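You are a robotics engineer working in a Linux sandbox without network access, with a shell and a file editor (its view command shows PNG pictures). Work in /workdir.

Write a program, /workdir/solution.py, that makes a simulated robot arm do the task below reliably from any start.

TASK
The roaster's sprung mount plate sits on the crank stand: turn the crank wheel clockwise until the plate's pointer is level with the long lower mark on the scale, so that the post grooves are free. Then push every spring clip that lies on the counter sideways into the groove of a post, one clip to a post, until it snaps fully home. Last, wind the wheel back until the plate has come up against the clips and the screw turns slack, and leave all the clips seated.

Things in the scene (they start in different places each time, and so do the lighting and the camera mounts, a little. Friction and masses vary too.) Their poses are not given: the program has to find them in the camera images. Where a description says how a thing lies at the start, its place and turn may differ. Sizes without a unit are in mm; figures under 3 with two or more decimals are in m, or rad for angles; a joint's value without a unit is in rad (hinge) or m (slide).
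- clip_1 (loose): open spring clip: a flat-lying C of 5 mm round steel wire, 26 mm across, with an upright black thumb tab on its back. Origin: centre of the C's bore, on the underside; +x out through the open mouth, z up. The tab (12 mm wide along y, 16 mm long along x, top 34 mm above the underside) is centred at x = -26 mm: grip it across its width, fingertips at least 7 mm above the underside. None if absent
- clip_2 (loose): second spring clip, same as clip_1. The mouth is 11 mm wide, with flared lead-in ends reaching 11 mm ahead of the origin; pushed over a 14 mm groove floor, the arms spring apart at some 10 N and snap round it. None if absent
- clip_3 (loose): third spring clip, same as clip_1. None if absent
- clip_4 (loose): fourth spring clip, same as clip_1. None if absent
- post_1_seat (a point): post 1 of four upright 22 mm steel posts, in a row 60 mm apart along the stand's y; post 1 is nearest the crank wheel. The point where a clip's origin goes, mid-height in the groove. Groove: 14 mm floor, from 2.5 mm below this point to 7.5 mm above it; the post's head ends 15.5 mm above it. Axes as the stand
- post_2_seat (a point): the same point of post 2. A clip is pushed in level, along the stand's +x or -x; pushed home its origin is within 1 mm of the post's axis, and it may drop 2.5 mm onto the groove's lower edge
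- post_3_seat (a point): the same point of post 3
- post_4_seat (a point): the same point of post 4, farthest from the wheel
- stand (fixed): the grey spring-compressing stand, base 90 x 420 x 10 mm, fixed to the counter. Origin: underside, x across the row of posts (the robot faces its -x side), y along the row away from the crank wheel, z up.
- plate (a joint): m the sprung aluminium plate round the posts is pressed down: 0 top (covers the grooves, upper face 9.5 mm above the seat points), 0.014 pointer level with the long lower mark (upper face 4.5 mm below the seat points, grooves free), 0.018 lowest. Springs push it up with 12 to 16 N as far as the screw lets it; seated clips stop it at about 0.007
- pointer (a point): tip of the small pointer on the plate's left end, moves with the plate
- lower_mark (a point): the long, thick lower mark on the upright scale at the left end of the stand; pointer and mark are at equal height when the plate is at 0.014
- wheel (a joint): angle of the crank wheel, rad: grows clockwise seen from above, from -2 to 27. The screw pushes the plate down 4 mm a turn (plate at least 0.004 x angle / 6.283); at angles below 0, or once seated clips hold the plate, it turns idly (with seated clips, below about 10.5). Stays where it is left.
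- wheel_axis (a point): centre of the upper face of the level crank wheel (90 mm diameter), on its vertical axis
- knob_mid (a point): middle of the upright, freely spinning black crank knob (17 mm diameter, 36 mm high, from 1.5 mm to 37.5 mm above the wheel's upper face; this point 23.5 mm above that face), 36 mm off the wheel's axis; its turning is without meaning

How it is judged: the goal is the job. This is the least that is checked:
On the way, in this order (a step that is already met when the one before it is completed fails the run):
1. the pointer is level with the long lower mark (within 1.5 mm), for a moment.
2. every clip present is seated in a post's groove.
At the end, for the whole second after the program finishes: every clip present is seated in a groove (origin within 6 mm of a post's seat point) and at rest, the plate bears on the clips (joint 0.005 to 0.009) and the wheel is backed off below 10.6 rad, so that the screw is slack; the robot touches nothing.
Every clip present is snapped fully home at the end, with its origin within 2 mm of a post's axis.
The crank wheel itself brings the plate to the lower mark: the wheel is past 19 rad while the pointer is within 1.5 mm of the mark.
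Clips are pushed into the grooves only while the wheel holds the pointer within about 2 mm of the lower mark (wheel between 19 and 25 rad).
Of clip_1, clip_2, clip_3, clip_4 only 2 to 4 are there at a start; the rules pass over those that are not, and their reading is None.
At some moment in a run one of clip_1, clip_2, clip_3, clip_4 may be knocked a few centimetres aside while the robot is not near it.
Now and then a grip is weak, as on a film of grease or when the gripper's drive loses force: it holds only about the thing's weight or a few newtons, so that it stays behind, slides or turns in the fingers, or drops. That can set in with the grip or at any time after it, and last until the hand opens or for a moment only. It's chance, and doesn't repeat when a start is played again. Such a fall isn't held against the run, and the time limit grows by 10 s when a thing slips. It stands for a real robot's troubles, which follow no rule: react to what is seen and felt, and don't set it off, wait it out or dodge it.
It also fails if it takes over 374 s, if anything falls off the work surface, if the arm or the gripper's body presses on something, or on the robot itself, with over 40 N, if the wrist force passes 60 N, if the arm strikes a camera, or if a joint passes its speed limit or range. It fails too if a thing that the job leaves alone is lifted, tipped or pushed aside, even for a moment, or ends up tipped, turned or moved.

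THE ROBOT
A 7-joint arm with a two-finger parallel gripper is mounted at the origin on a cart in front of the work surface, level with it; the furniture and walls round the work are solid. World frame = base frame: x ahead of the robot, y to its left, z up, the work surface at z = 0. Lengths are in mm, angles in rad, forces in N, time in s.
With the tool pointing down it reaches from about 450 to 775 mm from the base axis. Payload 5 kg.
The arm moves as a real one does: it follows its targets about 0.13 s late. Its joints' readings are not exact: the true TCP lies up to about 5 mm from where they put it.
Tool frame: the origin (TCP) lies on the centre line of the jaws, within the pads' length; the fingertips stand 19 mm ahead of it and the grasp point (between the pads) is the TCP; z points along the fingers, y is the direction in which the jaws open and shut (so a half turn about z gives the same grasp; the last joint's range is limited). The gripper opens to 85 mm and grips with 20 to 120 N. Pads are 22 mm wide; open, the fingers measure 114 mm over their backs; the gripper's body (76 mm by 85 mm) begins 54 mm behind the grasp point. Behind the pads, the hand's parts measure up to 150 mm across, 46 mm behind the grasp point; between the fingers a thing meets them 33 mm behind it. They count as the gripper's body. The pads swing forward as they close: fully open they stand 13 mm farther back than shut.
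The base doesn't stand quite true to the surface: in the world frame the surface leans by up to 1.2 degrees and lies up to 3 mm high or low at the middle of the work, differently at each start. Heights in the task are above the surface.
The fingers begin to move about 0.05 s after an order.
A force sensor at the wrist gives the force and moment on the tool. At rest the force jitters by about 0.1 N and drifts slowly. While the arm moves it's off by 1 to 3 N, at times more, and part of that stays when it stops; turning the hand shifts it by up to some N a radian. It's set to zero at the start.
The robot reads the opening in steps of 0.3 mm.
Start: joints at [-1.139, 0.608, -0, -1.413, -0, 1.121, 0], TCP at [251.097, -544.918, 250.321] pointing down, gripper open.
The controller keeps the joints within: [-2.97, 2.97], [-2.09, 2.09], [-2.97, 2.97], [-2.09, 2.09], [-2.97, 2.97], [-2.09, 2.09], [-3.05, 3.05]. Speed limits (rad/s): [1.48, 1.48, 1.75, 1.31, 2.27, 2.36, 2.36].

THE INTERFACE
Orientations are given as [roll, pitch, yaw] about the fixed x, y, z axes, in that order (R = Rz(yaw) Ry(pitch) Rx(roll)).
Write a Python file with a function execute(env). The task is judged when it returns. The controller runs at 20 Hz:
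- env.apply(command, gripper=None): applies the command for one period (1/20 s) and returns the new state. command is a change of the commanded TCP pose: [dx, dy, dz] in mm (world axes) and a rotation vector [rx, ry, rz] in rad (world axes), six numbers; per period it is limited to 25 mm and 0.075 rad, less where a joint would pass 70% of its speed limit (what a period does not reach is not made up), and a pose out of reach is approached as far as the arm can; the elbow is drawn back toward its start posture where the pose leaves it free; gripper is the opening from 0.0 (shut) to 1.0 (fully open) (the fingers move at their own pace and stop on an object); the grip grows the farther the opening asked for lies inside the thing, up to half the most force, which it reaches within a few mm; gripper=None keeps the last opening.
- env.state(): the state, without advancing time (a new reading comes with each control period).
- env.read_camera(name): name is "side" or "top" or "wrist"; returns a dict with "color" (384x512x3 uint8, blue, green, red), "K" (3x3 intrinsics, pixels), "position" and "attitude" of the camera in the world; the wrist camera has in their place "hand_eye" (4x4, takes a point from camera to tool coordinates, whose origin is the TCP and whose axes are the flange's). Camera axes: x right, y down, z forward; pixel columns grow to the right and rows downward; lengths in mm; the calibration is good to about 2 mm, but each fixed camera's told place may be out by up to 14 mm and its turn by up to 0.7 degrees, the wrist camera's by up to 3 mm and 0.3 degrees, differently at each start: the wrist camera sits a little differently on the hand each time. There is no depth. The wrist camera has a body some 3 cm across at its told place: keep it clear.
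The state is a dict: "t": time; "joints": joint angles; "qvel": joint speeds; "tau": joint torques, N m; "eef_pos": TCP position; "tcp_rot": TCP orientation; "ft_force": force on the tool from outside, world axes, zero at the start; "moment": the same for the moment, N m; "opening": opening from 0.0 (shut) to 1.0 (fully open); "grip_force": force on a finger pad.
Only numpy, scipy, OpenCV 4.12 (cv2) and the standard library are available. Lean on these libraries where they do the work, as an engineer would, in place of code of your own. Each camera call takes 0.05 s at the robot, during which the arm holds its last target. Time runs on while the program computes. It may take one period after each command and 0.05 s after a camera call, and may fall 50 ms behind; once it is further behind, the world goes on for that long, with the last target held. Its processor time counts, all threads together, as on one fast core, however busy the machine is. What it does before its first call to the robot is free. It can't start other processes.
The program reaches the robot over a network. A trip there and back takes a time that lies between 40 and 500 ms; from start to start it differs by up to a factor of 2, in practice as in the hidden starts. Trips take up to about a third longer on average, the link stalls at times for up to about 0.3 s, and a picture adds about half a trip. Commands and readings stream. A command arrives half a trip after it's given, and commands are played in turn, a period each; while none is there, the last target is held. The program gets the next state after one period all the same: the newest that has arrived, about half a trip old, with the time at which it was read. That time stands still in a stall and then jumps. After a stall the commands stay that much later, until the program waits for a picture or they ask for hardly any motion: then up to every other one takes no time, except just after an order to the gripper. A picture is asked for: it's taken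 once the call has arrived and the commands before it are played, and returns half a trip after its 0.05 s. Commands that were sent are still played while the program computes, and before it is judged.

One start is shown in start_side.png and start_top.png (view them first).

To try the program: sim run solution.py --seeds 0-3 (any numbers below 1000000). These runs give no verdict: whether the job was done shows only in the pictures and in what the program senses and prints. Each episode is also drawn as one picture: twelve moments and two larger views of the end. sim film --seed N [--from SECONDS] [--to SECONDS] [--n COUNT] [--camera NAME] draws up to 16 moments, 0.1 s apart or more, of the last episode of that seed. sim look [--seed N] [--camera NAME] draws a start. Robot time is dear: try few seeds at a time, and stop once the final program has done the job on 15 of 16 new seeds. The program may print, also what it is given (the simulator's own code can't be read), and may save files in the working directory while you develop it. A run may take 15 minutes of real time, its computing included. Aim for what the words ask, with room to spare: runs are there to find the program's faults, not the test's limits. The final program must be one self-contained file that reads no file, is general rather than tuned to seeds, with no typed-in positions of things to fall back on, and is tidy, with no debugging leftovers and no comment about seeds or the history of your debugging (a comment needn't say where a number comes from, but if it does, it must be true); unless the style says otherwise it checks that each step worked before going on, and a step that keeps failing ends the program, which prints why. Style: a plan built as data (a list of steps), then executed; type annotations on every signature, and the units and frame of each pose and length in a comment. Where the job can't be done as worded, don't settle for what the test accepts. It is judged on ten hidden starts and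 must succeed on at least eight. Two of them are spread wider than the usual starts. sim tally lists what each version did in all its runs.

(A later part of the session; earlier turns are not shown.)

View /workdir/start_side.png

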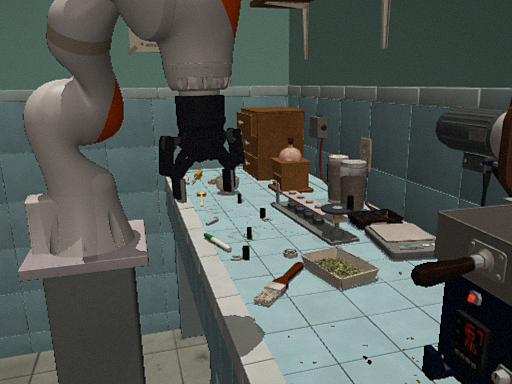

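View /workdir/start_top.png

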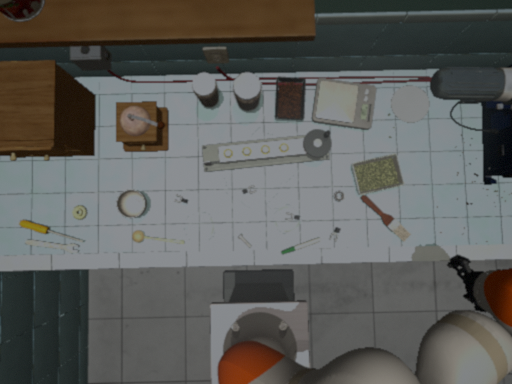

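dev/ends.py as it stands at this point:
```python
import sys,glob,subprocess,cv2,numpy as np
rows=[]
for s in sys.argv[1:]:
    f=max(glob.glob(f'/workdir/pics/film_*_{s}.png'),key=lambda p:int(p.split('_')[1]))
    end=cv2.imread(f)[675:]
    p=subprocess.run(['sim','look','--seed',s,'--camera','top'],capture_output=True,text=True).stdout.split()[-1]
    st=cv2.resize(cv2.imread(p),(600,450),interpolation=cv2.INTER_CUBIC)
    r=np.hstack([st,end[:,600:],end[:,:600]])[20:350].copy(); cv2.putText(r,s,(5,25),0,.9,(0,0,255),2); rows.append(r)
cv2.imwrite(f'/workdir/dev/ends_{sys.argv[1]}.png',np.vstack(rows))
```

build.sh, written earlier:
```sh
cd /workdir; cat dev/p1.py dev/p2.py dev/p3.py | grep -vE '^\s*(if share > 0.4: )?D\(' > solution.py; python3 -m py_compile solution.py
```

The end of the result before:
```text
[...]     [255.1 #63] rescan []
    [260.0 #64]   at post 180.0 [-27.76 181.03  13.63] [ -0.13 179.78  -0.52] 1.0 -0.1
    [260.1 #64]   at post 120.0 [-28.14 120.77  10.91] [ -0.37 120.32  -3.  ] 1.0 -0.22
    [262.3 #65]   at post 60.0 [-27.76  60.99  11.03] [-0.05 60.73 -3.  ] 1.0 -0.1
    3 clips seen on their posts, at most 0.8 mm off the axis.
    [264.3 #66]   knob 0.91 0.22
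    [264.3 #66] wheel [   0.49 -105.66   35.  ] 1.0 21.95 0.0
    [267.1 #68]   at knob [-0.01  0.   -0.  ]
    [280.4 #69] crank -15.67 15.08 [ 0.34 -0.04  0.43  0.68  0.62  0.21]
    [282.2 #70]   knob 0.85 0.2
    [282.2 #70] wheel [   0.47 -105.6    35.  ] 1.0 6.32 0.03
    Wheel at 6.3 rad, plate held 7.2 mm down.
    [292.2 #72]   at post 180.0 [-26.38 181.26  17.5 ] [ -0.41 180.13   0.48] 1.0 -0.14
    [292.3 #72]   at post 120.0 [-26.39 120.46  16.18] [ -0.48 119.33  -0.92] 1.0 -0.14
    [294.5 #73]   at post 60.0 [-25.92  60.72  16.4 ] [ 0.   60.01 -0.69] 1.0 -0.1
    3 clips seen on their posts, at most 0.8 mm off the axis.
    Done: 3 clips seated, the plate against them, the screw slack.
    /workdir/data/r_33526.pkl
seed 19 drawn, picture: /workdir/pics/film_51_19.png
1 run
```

```bash
cd /workdir; bash dev/build.sh; grep -n " D(" solution.py; awk 'length>110{print FNR": "length}' solution.py; python3 -m pyflakes solution.py; md5sum solution.py; sim run solution.py --seeds 120-123; python3 dev/ends.py 120 121 122 123
```

View /workdir/dev/ends_120.png

```text
b85f165a3d26dca20df53a9a55a8b0f9  solution.py
seed 120: ran (129.42 s, 1.93 s of it while the program computed)
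  peaks (forces smoothed over 0.04 s; joint_speed as a share of its limit): {'wrist_N': 14.88, 'joint_speed': 0.54}
  printed:
    Wheel at 22.0 rad, pointer -0.0 mm from the long mark.
    2 clips seen on their posts, at most 0.5 mm off the axis.
    Wheel at 6.3 rad, plate held 6.5 mm down.
    2 clips seen on their posts, at most 0.4 mm off the axis.
    Done: 2 clips seated, the plate against them, the screw slack.
seed 121: ran (156.78 s, 3.07 s of it while the program computed)
  peaks (forces smoothed over 0.04 s; joint_speed as a share of its limit): {'wrist_N': 18.12, 'joint_speed': 0.57}
  printed:
    Wheel at 22.0 rad, pointer +0.4 mm from the long mark.
    put a clip on post 4, try 1 of 5: the clip is not where it should be
    3 clips seen on their posts, at most 1.0 mm off the axis.
    Wheel at 6.3 rad, plate held 6.8 mm down.
    3 clips seen on their posts, at most 0.4 mm off the axis.
    Done: 3 clips seated, the plate against them, the screw slack.
seed 122: ran (120.86 s, 1.94 s of it while the program computed)
  peaks (forces smoothed over 0.04 s; joint_speed as a share of its limit): {'wrist_N': 16.89, 'joint_speed': 0.56}
  printed:
    Wheel at 22.0 rad, pointer +0.2 mm from the long mark.
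    The grip is weak: taking a new one.
    The grip is weak: taking a new one.
    2 clips seen on their posts, at most 0.7 mm off the axis.
    Wheel at 6.3 rad, plate held 6.7 mm down.
    2 clips seen on their posts, at most 0.7 mm off the axis.
    Done: 2 clips seated, the plate against them, the screw slack.
seed 123: ran (150.5 s, 2.83 s of it while the program computed)
  peaks (forces smoothed over 0.04 s; joint_speed as a share of its limit): {'wrist_N': 20.87, 'joint_speed': 0.57}
  printed:
    Wheel at 22.0 rad, pointer +0.5 mm from the long mark.
    3 clips seen on their posts, at most 0.5 mm off the axis.
    Wheel at 6.3 rad, plate held 6.5 mm down.
    3 clips seen on their posts, at most 0.4 mm off the axis.
    Done: 3 clips seated, the plate against them, the screw slack.
seed 120 drawn, picture: /workdir/pics/film_55_120.png
seed 121 drawn, picture: /workdir/pics/film_55_121.png
seed 122 drawn, picture: /workdir/pics/film_55_122.png
seed 123 drawn, picture: /workdir/pics/film_55_123.png
4 run
```

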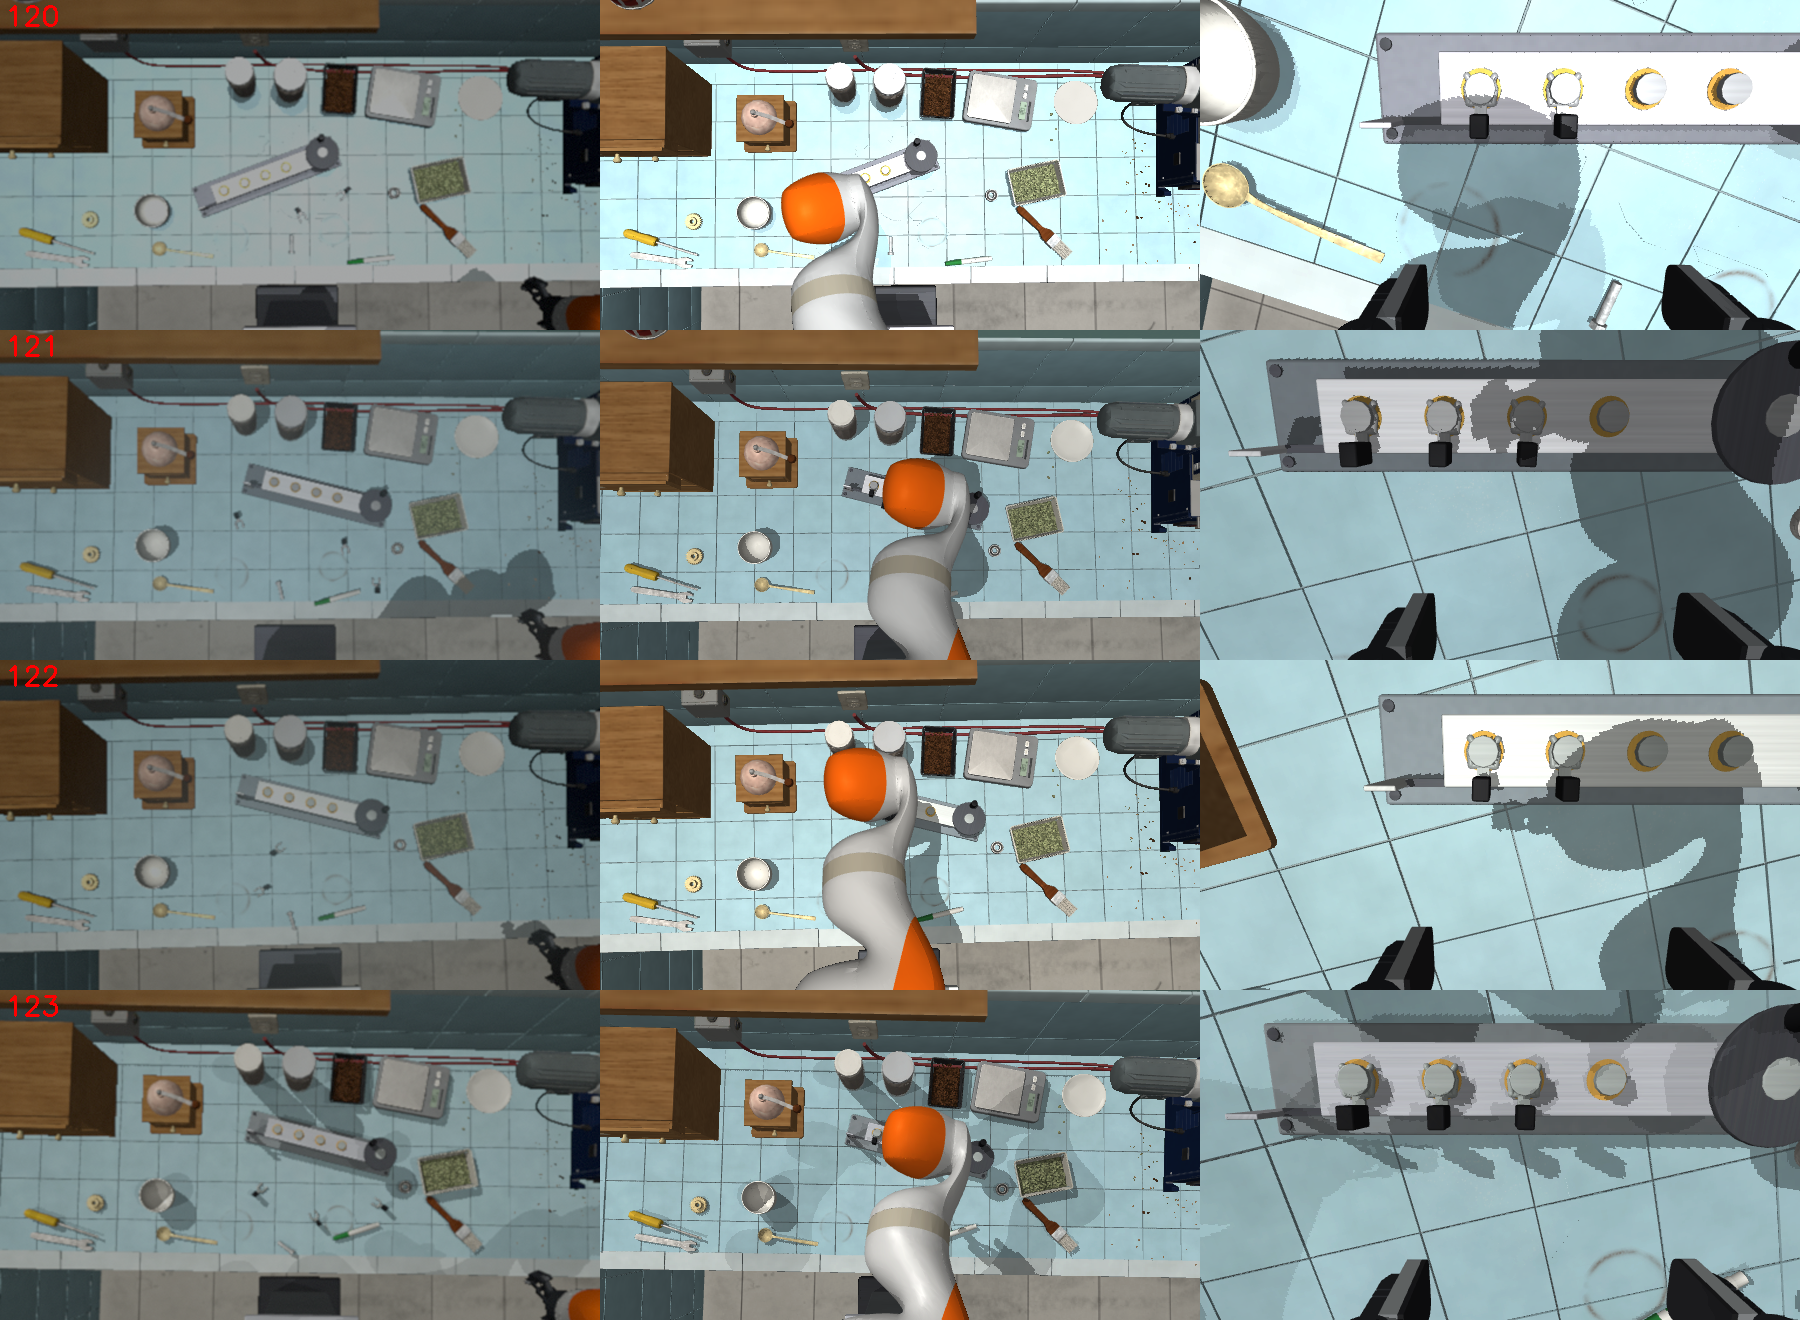

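```bash
cd /workdir; sim film --seed 121 --from 42 --to 60 --n 12 --camera wrist; sim run solution.py --seeds 124-127; python3 dev/ends.py 124 125 126 127
```

View /workdir/dev/ends_124.png

View /workdir/pics/part_11_121.png

```text
picture: /workdir/pics/part_11_121.png
seed 124: ran (172.61 s, 3.36 s of it while the program computed)
  peaks (forces smoothed over 0.04 s; joint_speed as a share of its limit): {'wrist_N': 25.18, 'joint_speed': 0.57}
  printed:
    Wheel at 22.0 rad, pointer +0.4 mm from the long mark.
    4 clips seen on their posts, at most 1.0 mm off the axis.
    Wheel at 6.3 rad, plate held 7.5 mm down.
    4 clips seen on their posts, at most 0.6 mm off the axis.
    Done: 4 clips seated, the plate against them, the screw slack.
seed 125: ran (124.67 s, 2.07 s of it while the program computed)
  peaks (forces smoothed over 0.04 s; joint_speed as a share of its limit): {'wrist_N': 15.88, 'joint_speed': 0.56}
  printed:
    Wheel at 22.0 rad, pointer +0.4 mm from the long mark.
    2 clips seen on their posts, at most 0.4 mm off the axis.
    Wheel at 6.3 rad, plate held 6.8 mm down.
    2 clips seen on their posts, at most 0.6 mm off the axis.
    Done: 2 clips seated, the plate against them, the screw slack.
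seed 126: ran (140.58 s, 2.59 s of it while the program computed)
  peaks (forces smoothed over 0.04 s; joint_speed as a share of its limit): {'wrist_N': 15.74, 'joint_speed': 0.5}
  printed:
    Wheel at 22.0 rad, pointer -0.2 mm from the long mark.
    3 clips seen on their posts, at most 0.6 mm off the axis.
    Wheel at 6.3 rad, plate held 7.2 mm down.
    3 clips seen on their posts, at most 1.0 mm off the axis.
    Done: 3 clips seated, the plate against them, the screw slack.
seed 127: ran (183.18 s, 2.98 s of it while the program computed)
  peaks (forces smoothed over 0.04 s; joint_speed as a share of its limit): {'wrist_N': 18.6, 'joint_speed': 0.56}
  printed:
    Wheel at 22.0 rad, pointer +0.7 mm from the long mark.
    put a clip on post 2, try 1 of 5: the clip has shifted in the jaws
    3 clips seen on their posts, at most 0.5 mm off the axis.
    Wheel at 6.3 rad, plate held 6.2 mm down.
    3 clips seen on their posts, at most 0.5 mm off the axis.
    Done: 3 clips seated, the plate against them, the screw slack.
seed 124 drawn, picture: /workdir/pics/film_59_124.png
seed 125 drawn, picture: /workdir/pics/film_59_125.png
seed 126 drawn, picture: /workdir/pics/film_59_126.png
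seed 127 drawn, picture: /workdir/pics/film_59_127.png
4 run
```

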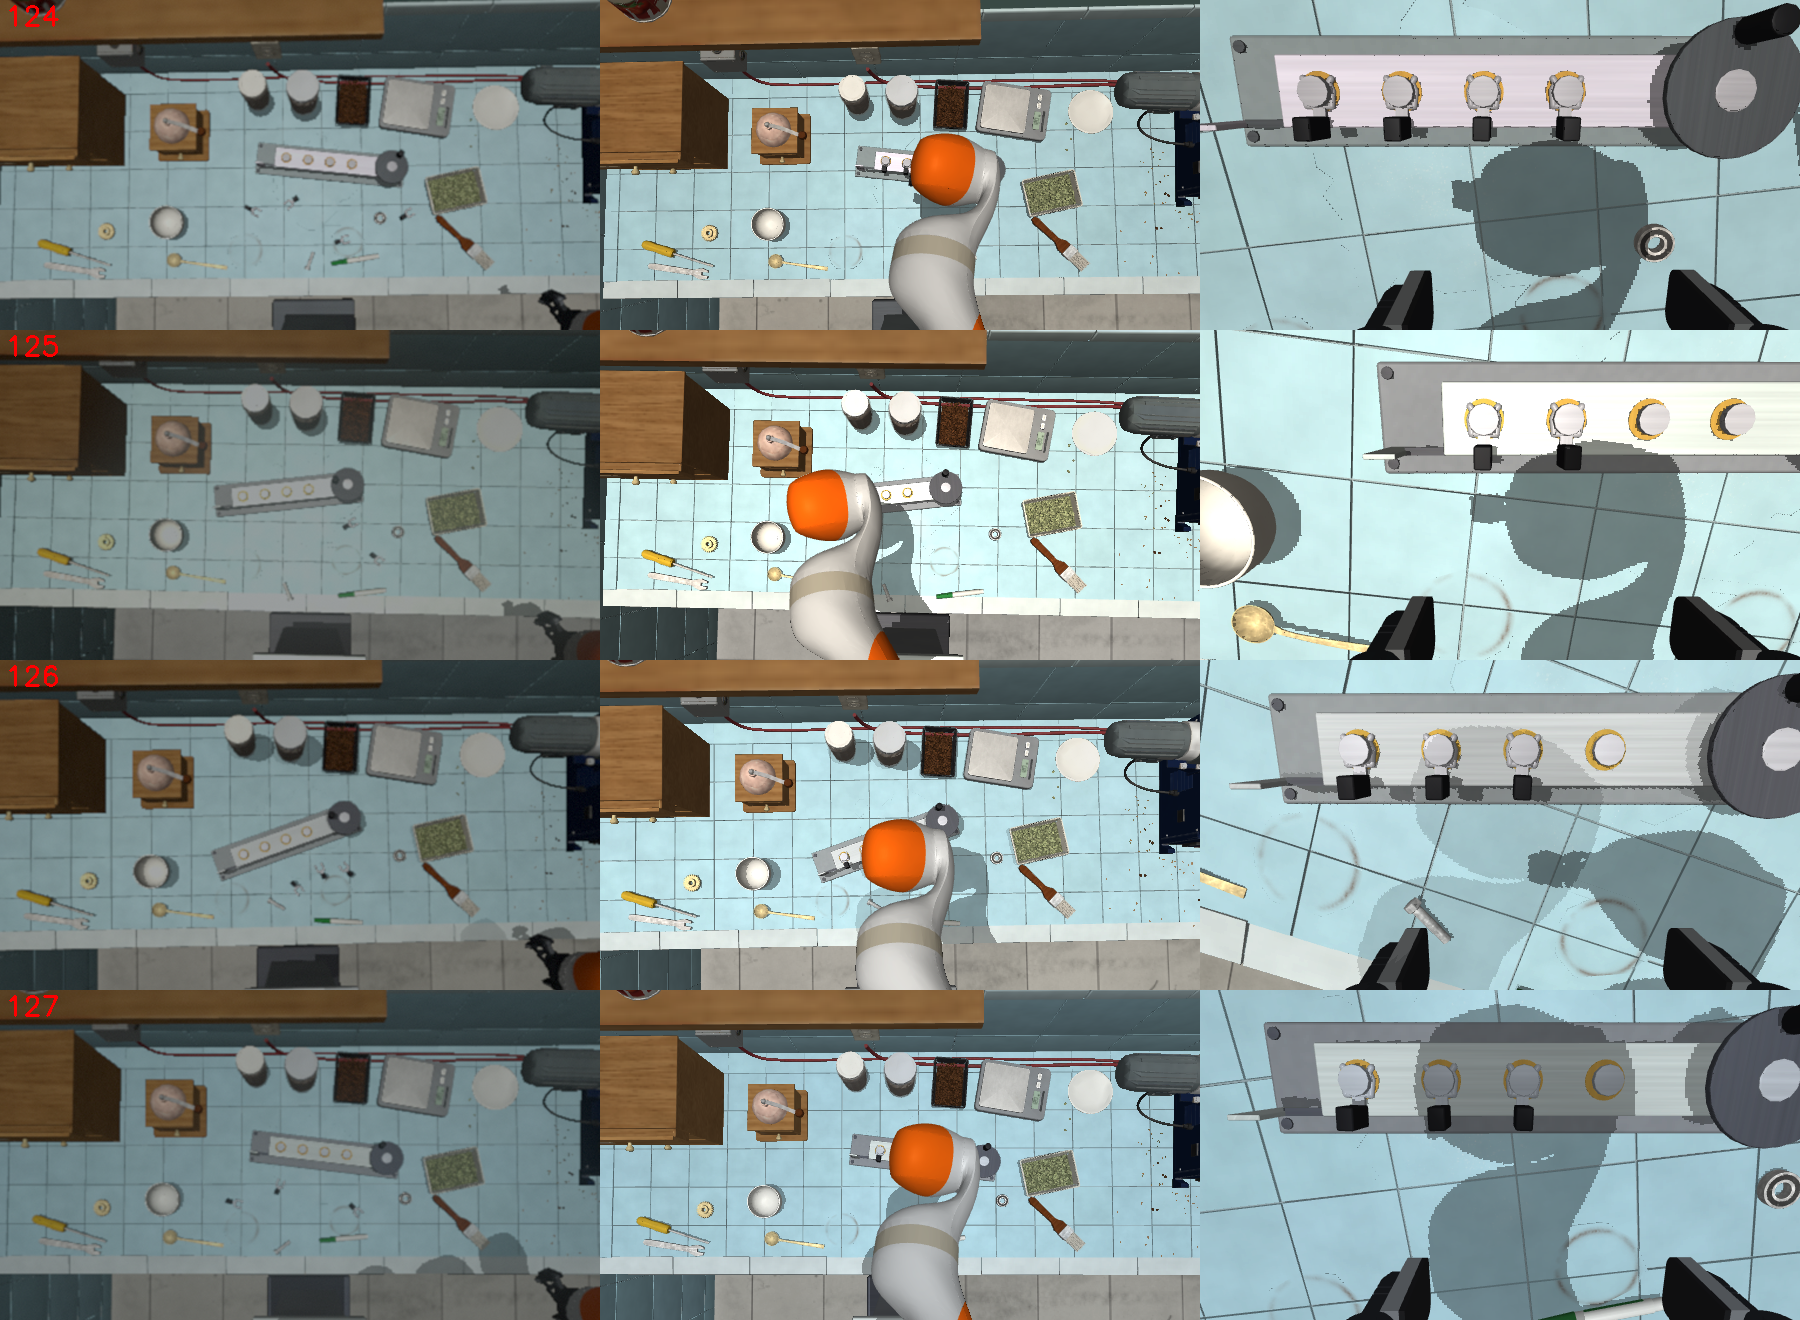

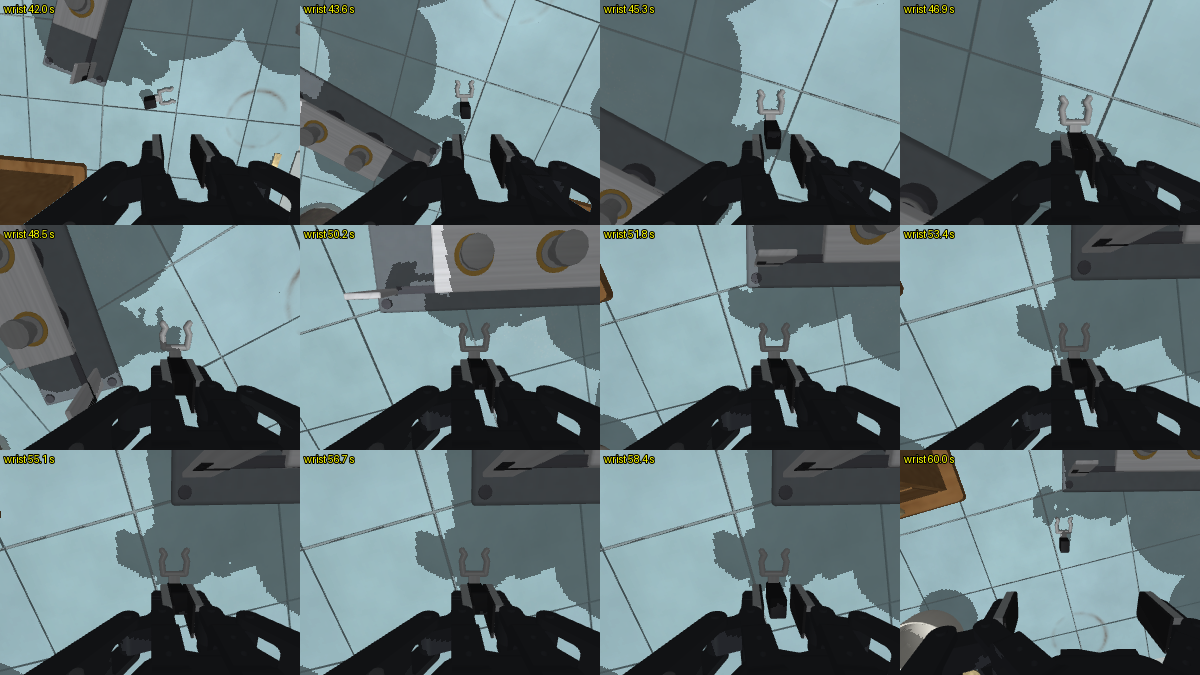

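```bash
cd /workdir; cat dev/p1.py dev/p2.py dev/p3.py dev/rec.py > dev/run.py; cat >> dev/run.py <<'E'
PLAN[:]=PLAN[:3]
E
sim run dev/run.py --seeds 121
```

```text
seed 121: ran (60.66 s, 1.15 s of it while the program computed)
  peaks (forces smoothed over 0.04 s; joint_speed as a share of its limit): {'wrist_N': 16.18, 'joint_speed': 0.57}
  printed:
    [8.3 #3] pads [ 2.37  3.03 -0.06] 0.98
    [8.3 #3] stand [ 611.66 -105.42   52.94] -0.24 1.0
    [8.3 #3] spots [[ 356.16 -217.42   20.  ]
     [ 494.16 -127.42   20.  ]
     [ 572.16  174.58   20.  ]]
    [9.8 #4]   knob 0.94 0.33
    [9.8 #4] wheel [  -0.13 -105.71   35.  ] 1.0 0.3 0.54
    [12.6 #6]   at knob [ 0.01 -0.01  0.01]
    [29.1 #7] crank 21.69 15.37 [0.36 0.16 0.3  0.27 0.19 0.29]
    [30.6 #8]   knob 0.9 0.29
    [30.6 #8] wheel [  -0.19 -105.63   35.  ] 1.0 21.97 -0.02
    Wheel at 22.0 rad, pointer +0.4 mm from the long mark.
    [40.2 #10]   cand [540.9  170.9    2.94] 0.98
    [44.7 #11]   clip [-2.23 -0.46 -1.8 ] 0.96
    [46.8 #12]   grip 10.94 59.9 [-1.05 -1.53  7.06] [567.72 180.    29.82]
    [46.8 #12]   clip [-0.   -0.2   0.65] 0.96
    [51.0 #13]   clip [-0.09 -0.03  0.  ] 0.93
    [51.0 #13]   post [-0.18  0.61  0.  ] 1.0 [26.09  0.27 28.04]
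    [57.1 #14]   push [ 1.2   0.01 -0.47] [-15.76   0.09   2.02] -1.25 10.94
    [58.7 #15]   at post 180.0 [-28.82 181.03  11.45] [ -1.96 180.39  -4.15] 1.0 -0.1
    Done: 1 clips seated, the plate against them, the screw slack.
    /workdir/data/r_58753.pkl
seed 121 drawn, picture: /workdir/pics/film_60_121.png
1 run
```

```bash
cd /workdir; md5sum solution.py; sim run solution.py --seeds 128-131; python3 dev/ends.py 128 129 130 131
```

View /workdir/dev/ends_128.png

```text
b85f165a3d26dca20df53a9a55a8b0f9  solution.py
seed 128: ran (145.97 s, 2.67 s of it while the program computed)
  peaks (forces smoothed over 0.04 s; joint_speed as a share of its limit): {'wrist_N': 14.77, 'joint_speed': 0.55}
  printed:
    Wheel at 22.0 rad, pointer +0.4 mm from the long mark.
    3 clips seen on their posts, at most 0.6 mm off the axis.
    Wheel at 6.3 rad, plate held 6.8 mm down.
    3 clips seen on their posts, at most 0.6 mm off the axis.
    Done: 3 clips seated, the plate against them, the screw slack.
seed 129: ran (161.48 s, 3.45 s of it while the program computed)
  peaks (forces smoothed over 0.04 s; joint_speed as a share of its limit): {'wrist_N': 21.01, 'joint_speed': 0.57}
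  printed:
    Wheel at 22.0 rad, pointer -0.4 mm from the long mark.
    4 clips seen on their posts, at most 0.9 mm off the axis.
    Wheel at 6.3 rad, plate held 7.7 mm down.
    4 clips seen on their posts, at most 1.1 mm off the axis.
    Done: 4 clips seated, the plate against them, the screw slack.
seed 130: ran (118.4 s, 2.12 s of it while the program computed)
  peaks (forces smoothed over 0.04 s; joint_speed as a share of its limit): {'wrist_N': 15.26, 'joint_speed': 0.54}
  printed:
    Wheel at 22.0 rad, pointer +0.3 mm from the long mark.
    2 clips seen on their posts, at most 0.7 mm off the axis.
    Wheel at 6.3 rad, plate held 7.5 mm down.
    2 clips seen on their posts, at most 0.6 mm off the axis.
    Done: 2 clips seated, the plate against them, the screw slack.
seed 131: ran (177.98 s, 3.38 s of it while the program computed)
  peaks (forces smoothed over 0.04 s; joint_speed as a share of its limit): {'wrist_N': 16.17, 'joint_speed': 0.55}
  printed:
    Wheel at 22.0 rad, pointer +0.3 mm from the long mark.
    4 clips seen on their posts, at most 0.5 mm off the axis.
    Wheel at 6.3 rad, plate held 6.4 mm down.
    4 clips seen on their posts, at most 1.4 mm off the axis.
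    Done: 4 clips seated, the plate against them, the screw slack.
seed 128 drawn, picture: /workdir/pics/film_64_128.png
seed 129 drawn, picture: /workdir/pics/film_64_129.png
seed 130 drawn, picture: /workdir/pics/film_64_130.png
seed 131 drawn, picture: /workdir/pics/film_64_131.png
4 run
```

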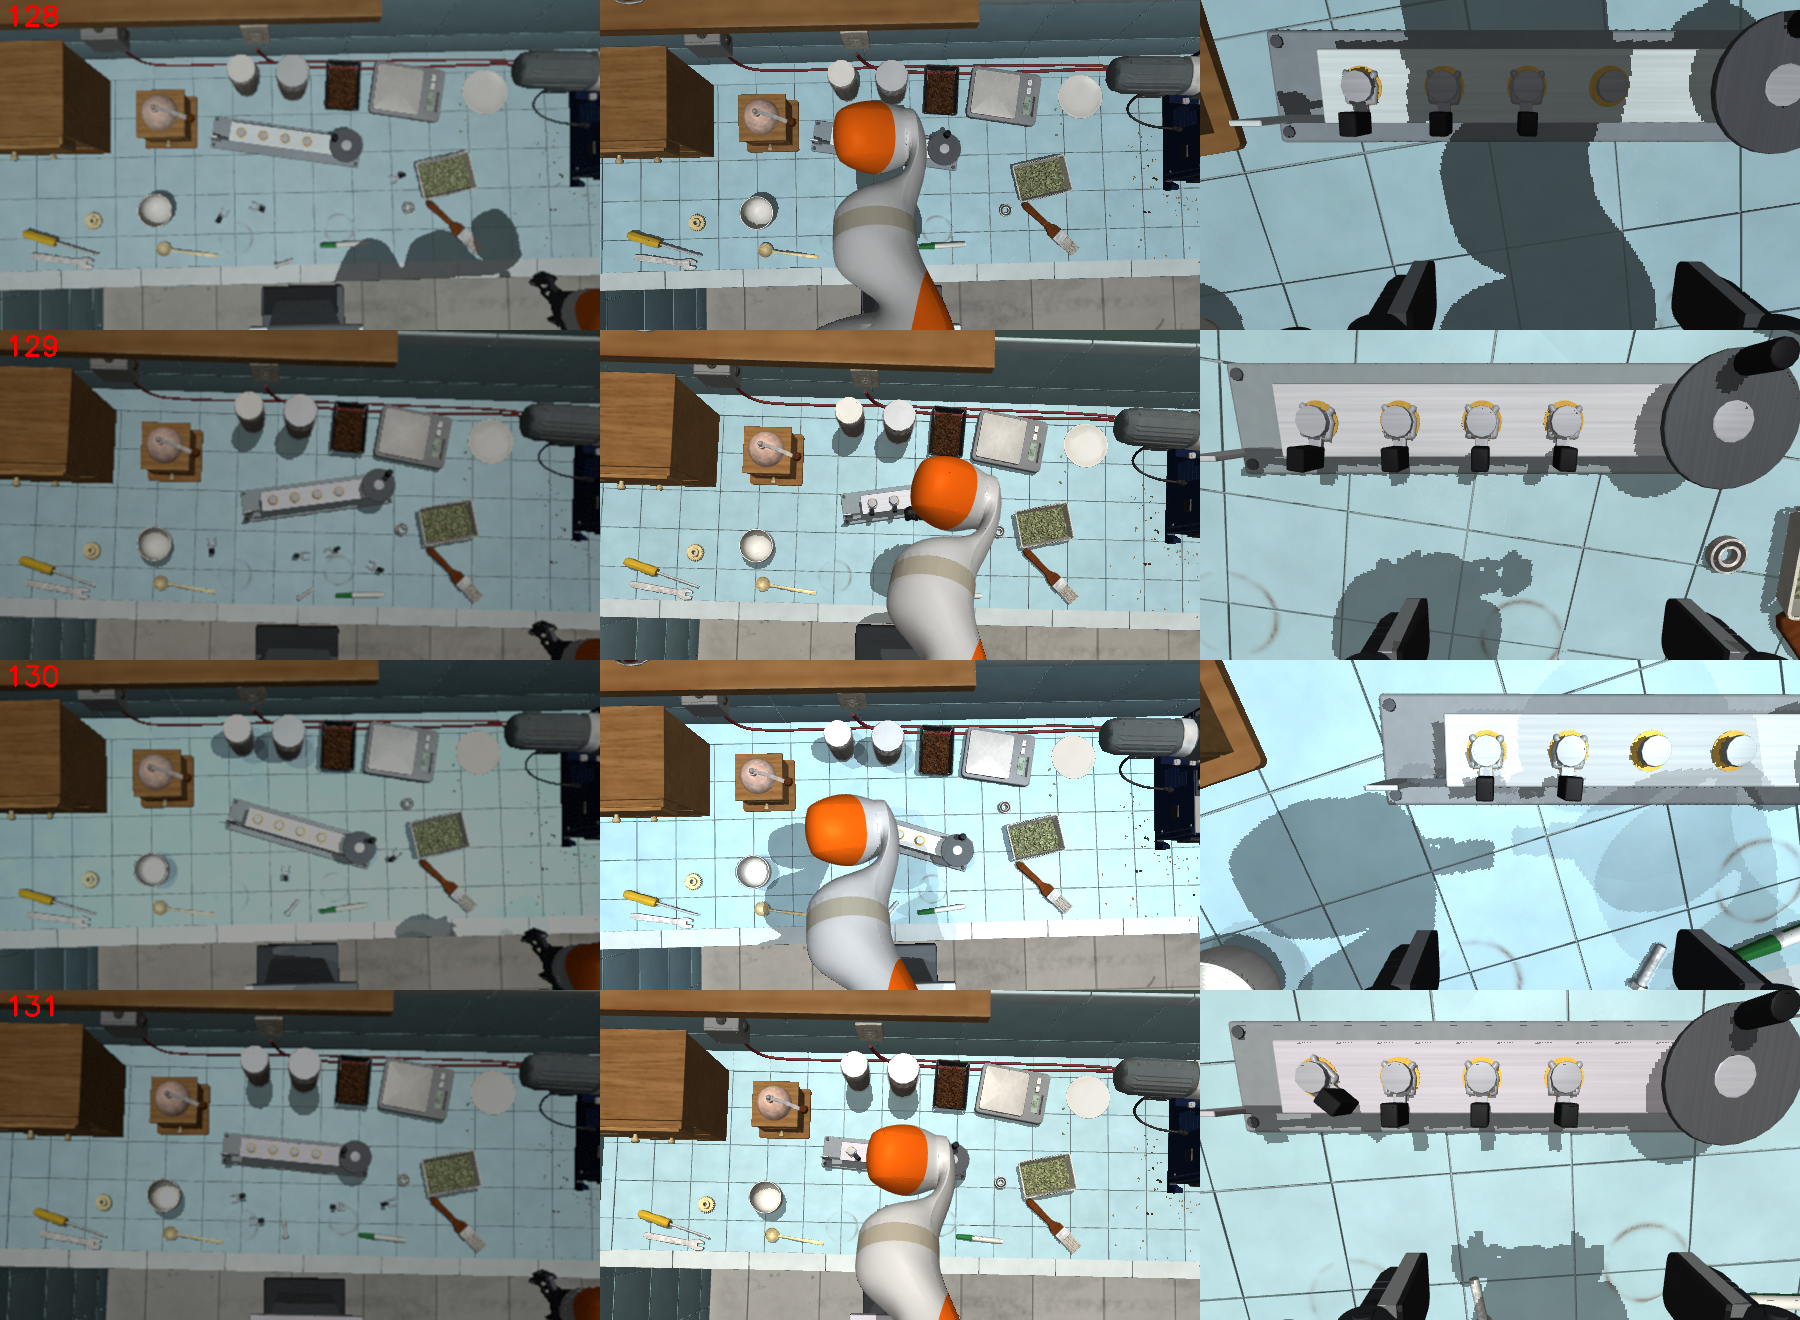

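```bash
cd /workdir; sim run solution.py --seeds 132-135; python3 dev/ends.py 132 133 134 135; sim tally | tail -30
```

View /workdir/dev/ends_132.png

```text
seed 132: ran (145.52 s, 2.73 s of it while the program computed)
  peaks (forces smoothed over 0.04 s; joint_speed as a share of its limit): {'wrist_N': 16.55, 'joint_speed': 0.56}
  printed:
    Wheel at 22.0 rad, pointer +0.2 mm from the long mark.
    The grip is weak: taking a new one.
    3 clips seen on their posts, at most 1.2 mm off the axis.
    Wheel at 6.3 rad, plate held 6.6 mm down.
    3 clips seen on their posts, at most 0.7 mm off the axis.
    Done: 3 clips seated, the plate against them, the screw slack.
seed 133: ran (141.96 s, 2.75 s of it while the program computed)
  peaks (forces smoothed over 0.04 s; joint_speed as a share of its limit): {'wrist_N': 15.81, 'joint_speed': 0.56}
  printed:
    Wheel at 22.0 rad, pointer +0.2 mm from the long mark.
    3 clips seen on their posts, at most 0.6 mm off the axis.
    Wheel at 6.3 rad, plate held 6.6 mm down.
    3 clips seen on their posts, at most 0.6 mm off the axis.
    Done: 3 clips seated, the plate against them, the screw slack.
seed 134: ran (170.23 s, 3.18 s of it while the program computed)
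  peaks (forces smoothed over 0.04 s; joint_speed as a share of its limit): {'wrist_N': 19.26, 'joint_speed': 0.59}
  printed:
    Wheel at 22.0 rad, pointer +0.4 mm from the long mark.
    The grip is weak: taking a new one.
    The grip is weak: taking a new one.
    4 clips seen on their posts, at most 0.5 mm off the axis.
    Wheel at 6.3 rad, plate held 6.3 mm down.
    4 clips seen on their posts, at most 1.1 mm off the axis.
    Done: 4 clips seated, the plate against them, the screw slack.
seed 135: ran (152.47 s, 3.32 s of it while the program computed)
  peaks (forces smoothed over 0.04 s; joint_speed as a share of its limit): {'wrist_N': 17.98, 'joint_speed': 0.57}
  printed:
    Wheel at 22.0 rad, pointer -0.1 mm from the long mark.
    4 clips seen on their posts, at most 0.9 mm off the axis.
    Wheel at 6.3 rad, plate held 6.9 mm down.
    4 clips seen on their posts, at most 1.8 mm off the axis.
    Done: 4 clips seated, the plate against them, the screw slack.
seed 132 drawn, picture: /workdir/pics/film_68_132.png
seed 133 drawn, picture: /workdir/pics/film_68_133.png
seed 134 drawn, picture: /workdir/pics/film_68_134.png
seed 135 drawn, picture: /workdir/pics/film_68_135.png
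4 run
versions 1-10: 19 runs
version 11, dev/run.py: 3 runs, on seeds 20-21,30; peak wrist force 26 N, highest fall 2 mm
version 12, dev/run.py: 2 runs, on seeds 20,30; peak wrist force 26 N, highest fall 1 mm
version 13, dev/run.py: 1 runs, on seeds 12; peak wrist force 33 N, highest fall 39 mm
version 14, solution.py: 8 runs, on seeds 100-107; peak wrist force 32 N, highest fall 1 mm
version 15, dev/run.py: 1 runs, on seeds 106; peak wrist force 23 N, highest fall 1 mm
version 16, solution.py: 12 runs, on seeds 108-119; peak wrist force 61 N, highest fall 1 mm
version 17, dev/run.py: 1 runs, on seeds 116; peak wrist force 60 N, highest fall 0 mm
version 18, dev/run.py: 2 runs, on seeds 116-117; peak wrist force 62 N, highest fall 1 mm
version 19, dev/run.py: 1 runs, on seeds 116; peak wrist force 39 N, highest fall 1 mm
version 20, dev/run.py: 1 runs, on seeds 19; peak wrist force 25 N, highest fall 39 mm
version 21, solution.py as it stands: 16 runs, on seeds 120-135; peak wrist force 25 N, highest fall 1 mm
version 22, dev/run.py: 1 runs, on seeds 121; peak wrist force 16 N, highest fall 0 mm
```

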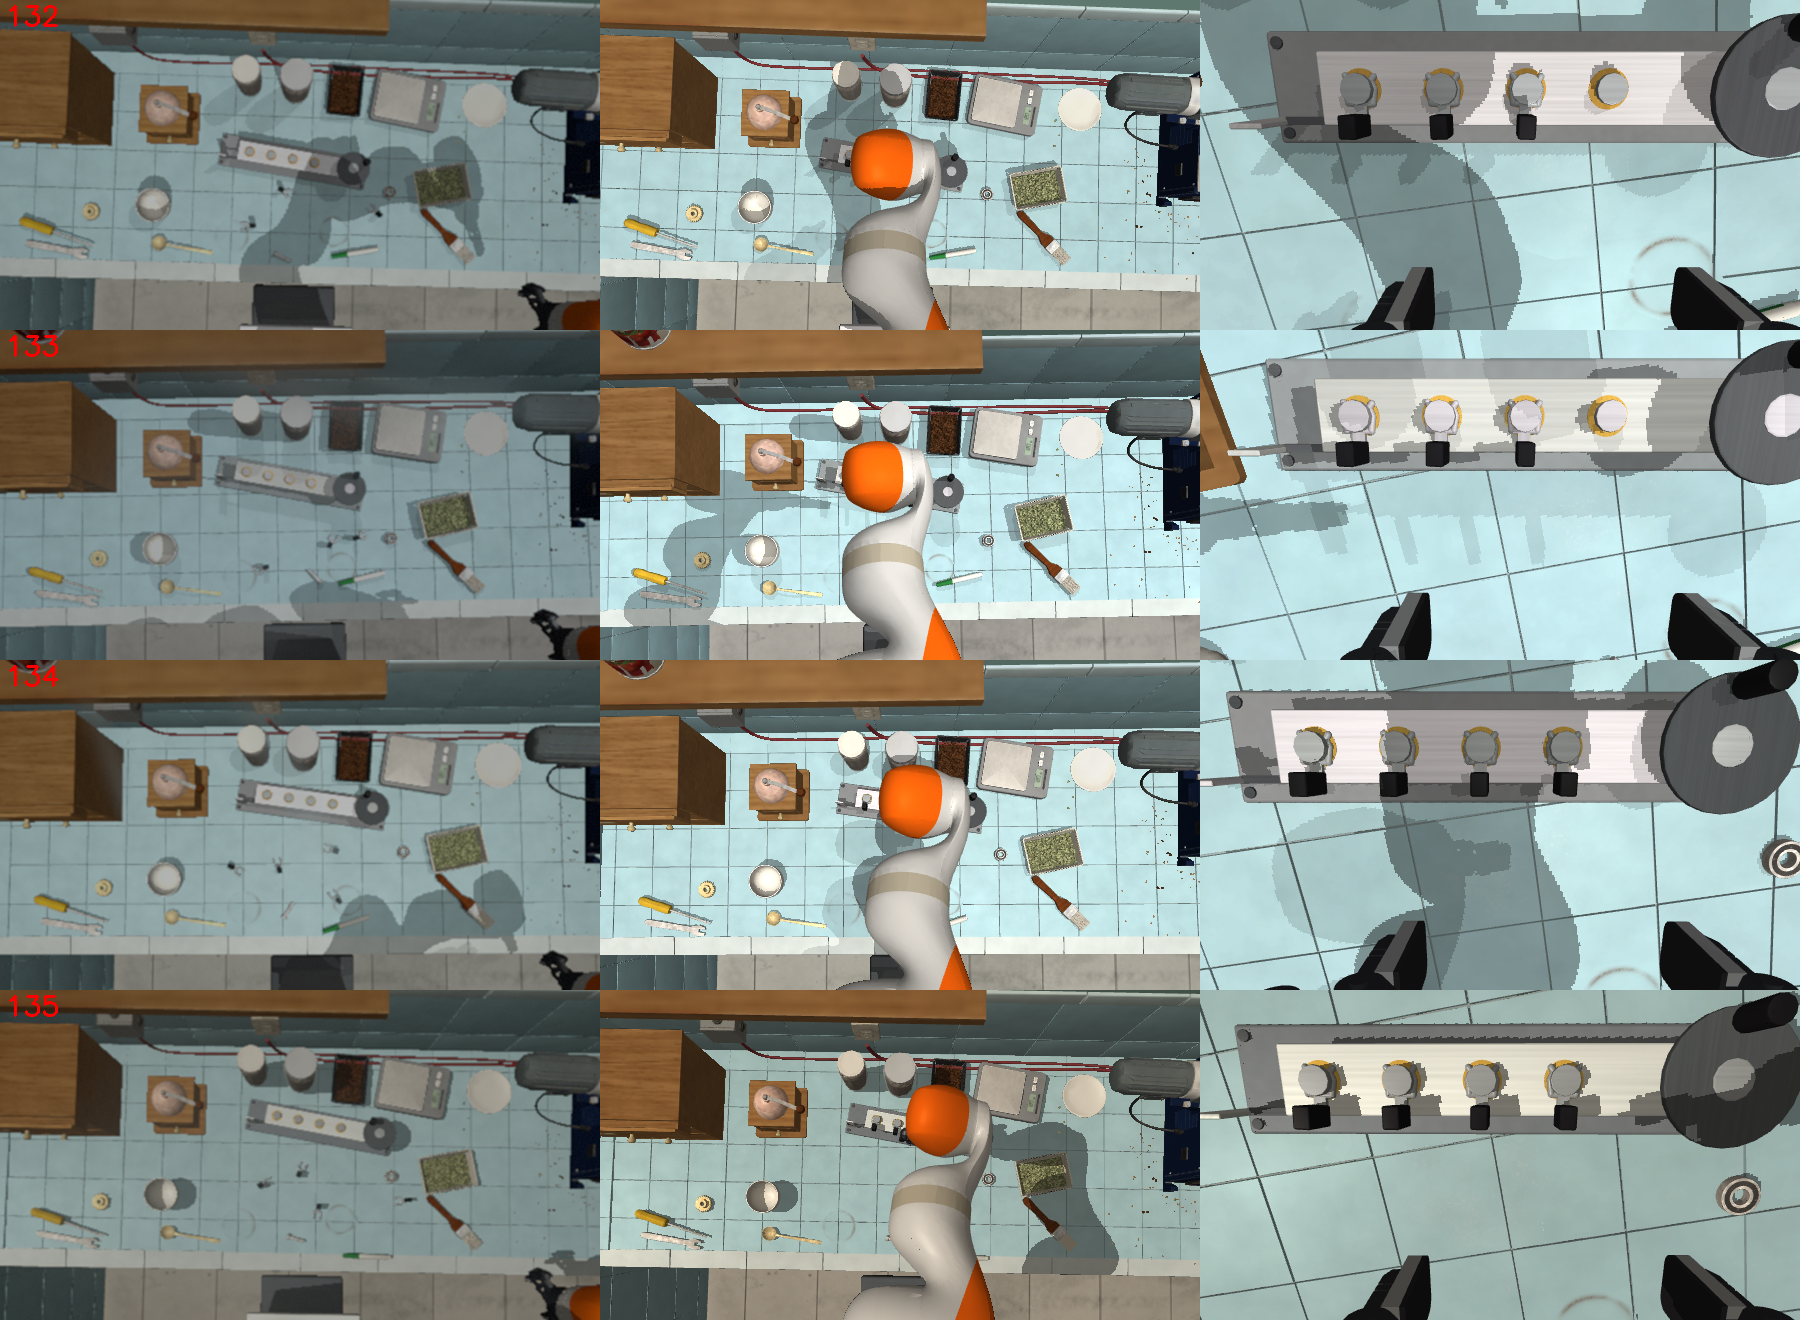

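```bash
cd /workdir; md5sum solution.py; grep -niE "seed|debug|open\(|pickle|TODO|\bD\(" solution.py; python3 -m pyflakes solution.py && echo clean; sed -n '/^PLAN/,$p' solution.py
```

```text
b85f165a3d26dca20df53a9a55a8b0f9  solution.py
clean
PLAN: list[Step] = [
    Step("find the stand and the clips", survey),
    Step("wind the plate down to the long mark", lower_plate, tries=5),
    *(Step(f"put a clip on post {number}", partial(fill_post, post=POST_Y[number - 1]), tries=5)
      for number in (4, 3, 2, 1)),
    Step("check the clips", check_clips),
    Step("wind the plate back against the clips", raise_plate, tries=3),
    Step("check the clips under load", check_clips),
    Step("withdraw", withdraw),
]


def run_step(job: Job, step: Step) -> bool:
    """Try a step until it works or its tries are used up."""
    for attempt in range(1, step.tries + 1):
        try:
            step.action(job)
            return True
        except StepFailed as reason:
            print(f"{step.name}, try {attempt} of {step.tries}: {reason}")
    return False


def execute(env: Any) -> None:
    """Run the plan; a step that keeps failing ends it."""
    robot = Robot(env)
    job = Job(robot, home=robot.position)
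    for step in PLAN:
        if not run_step(job, step):
            print(f"Stopped: could not {step.name}.")
            withdraw(job)
            return
    print(f"Done: {len(job.filled)} clips seated, the plate against them, the screw slack.")
```

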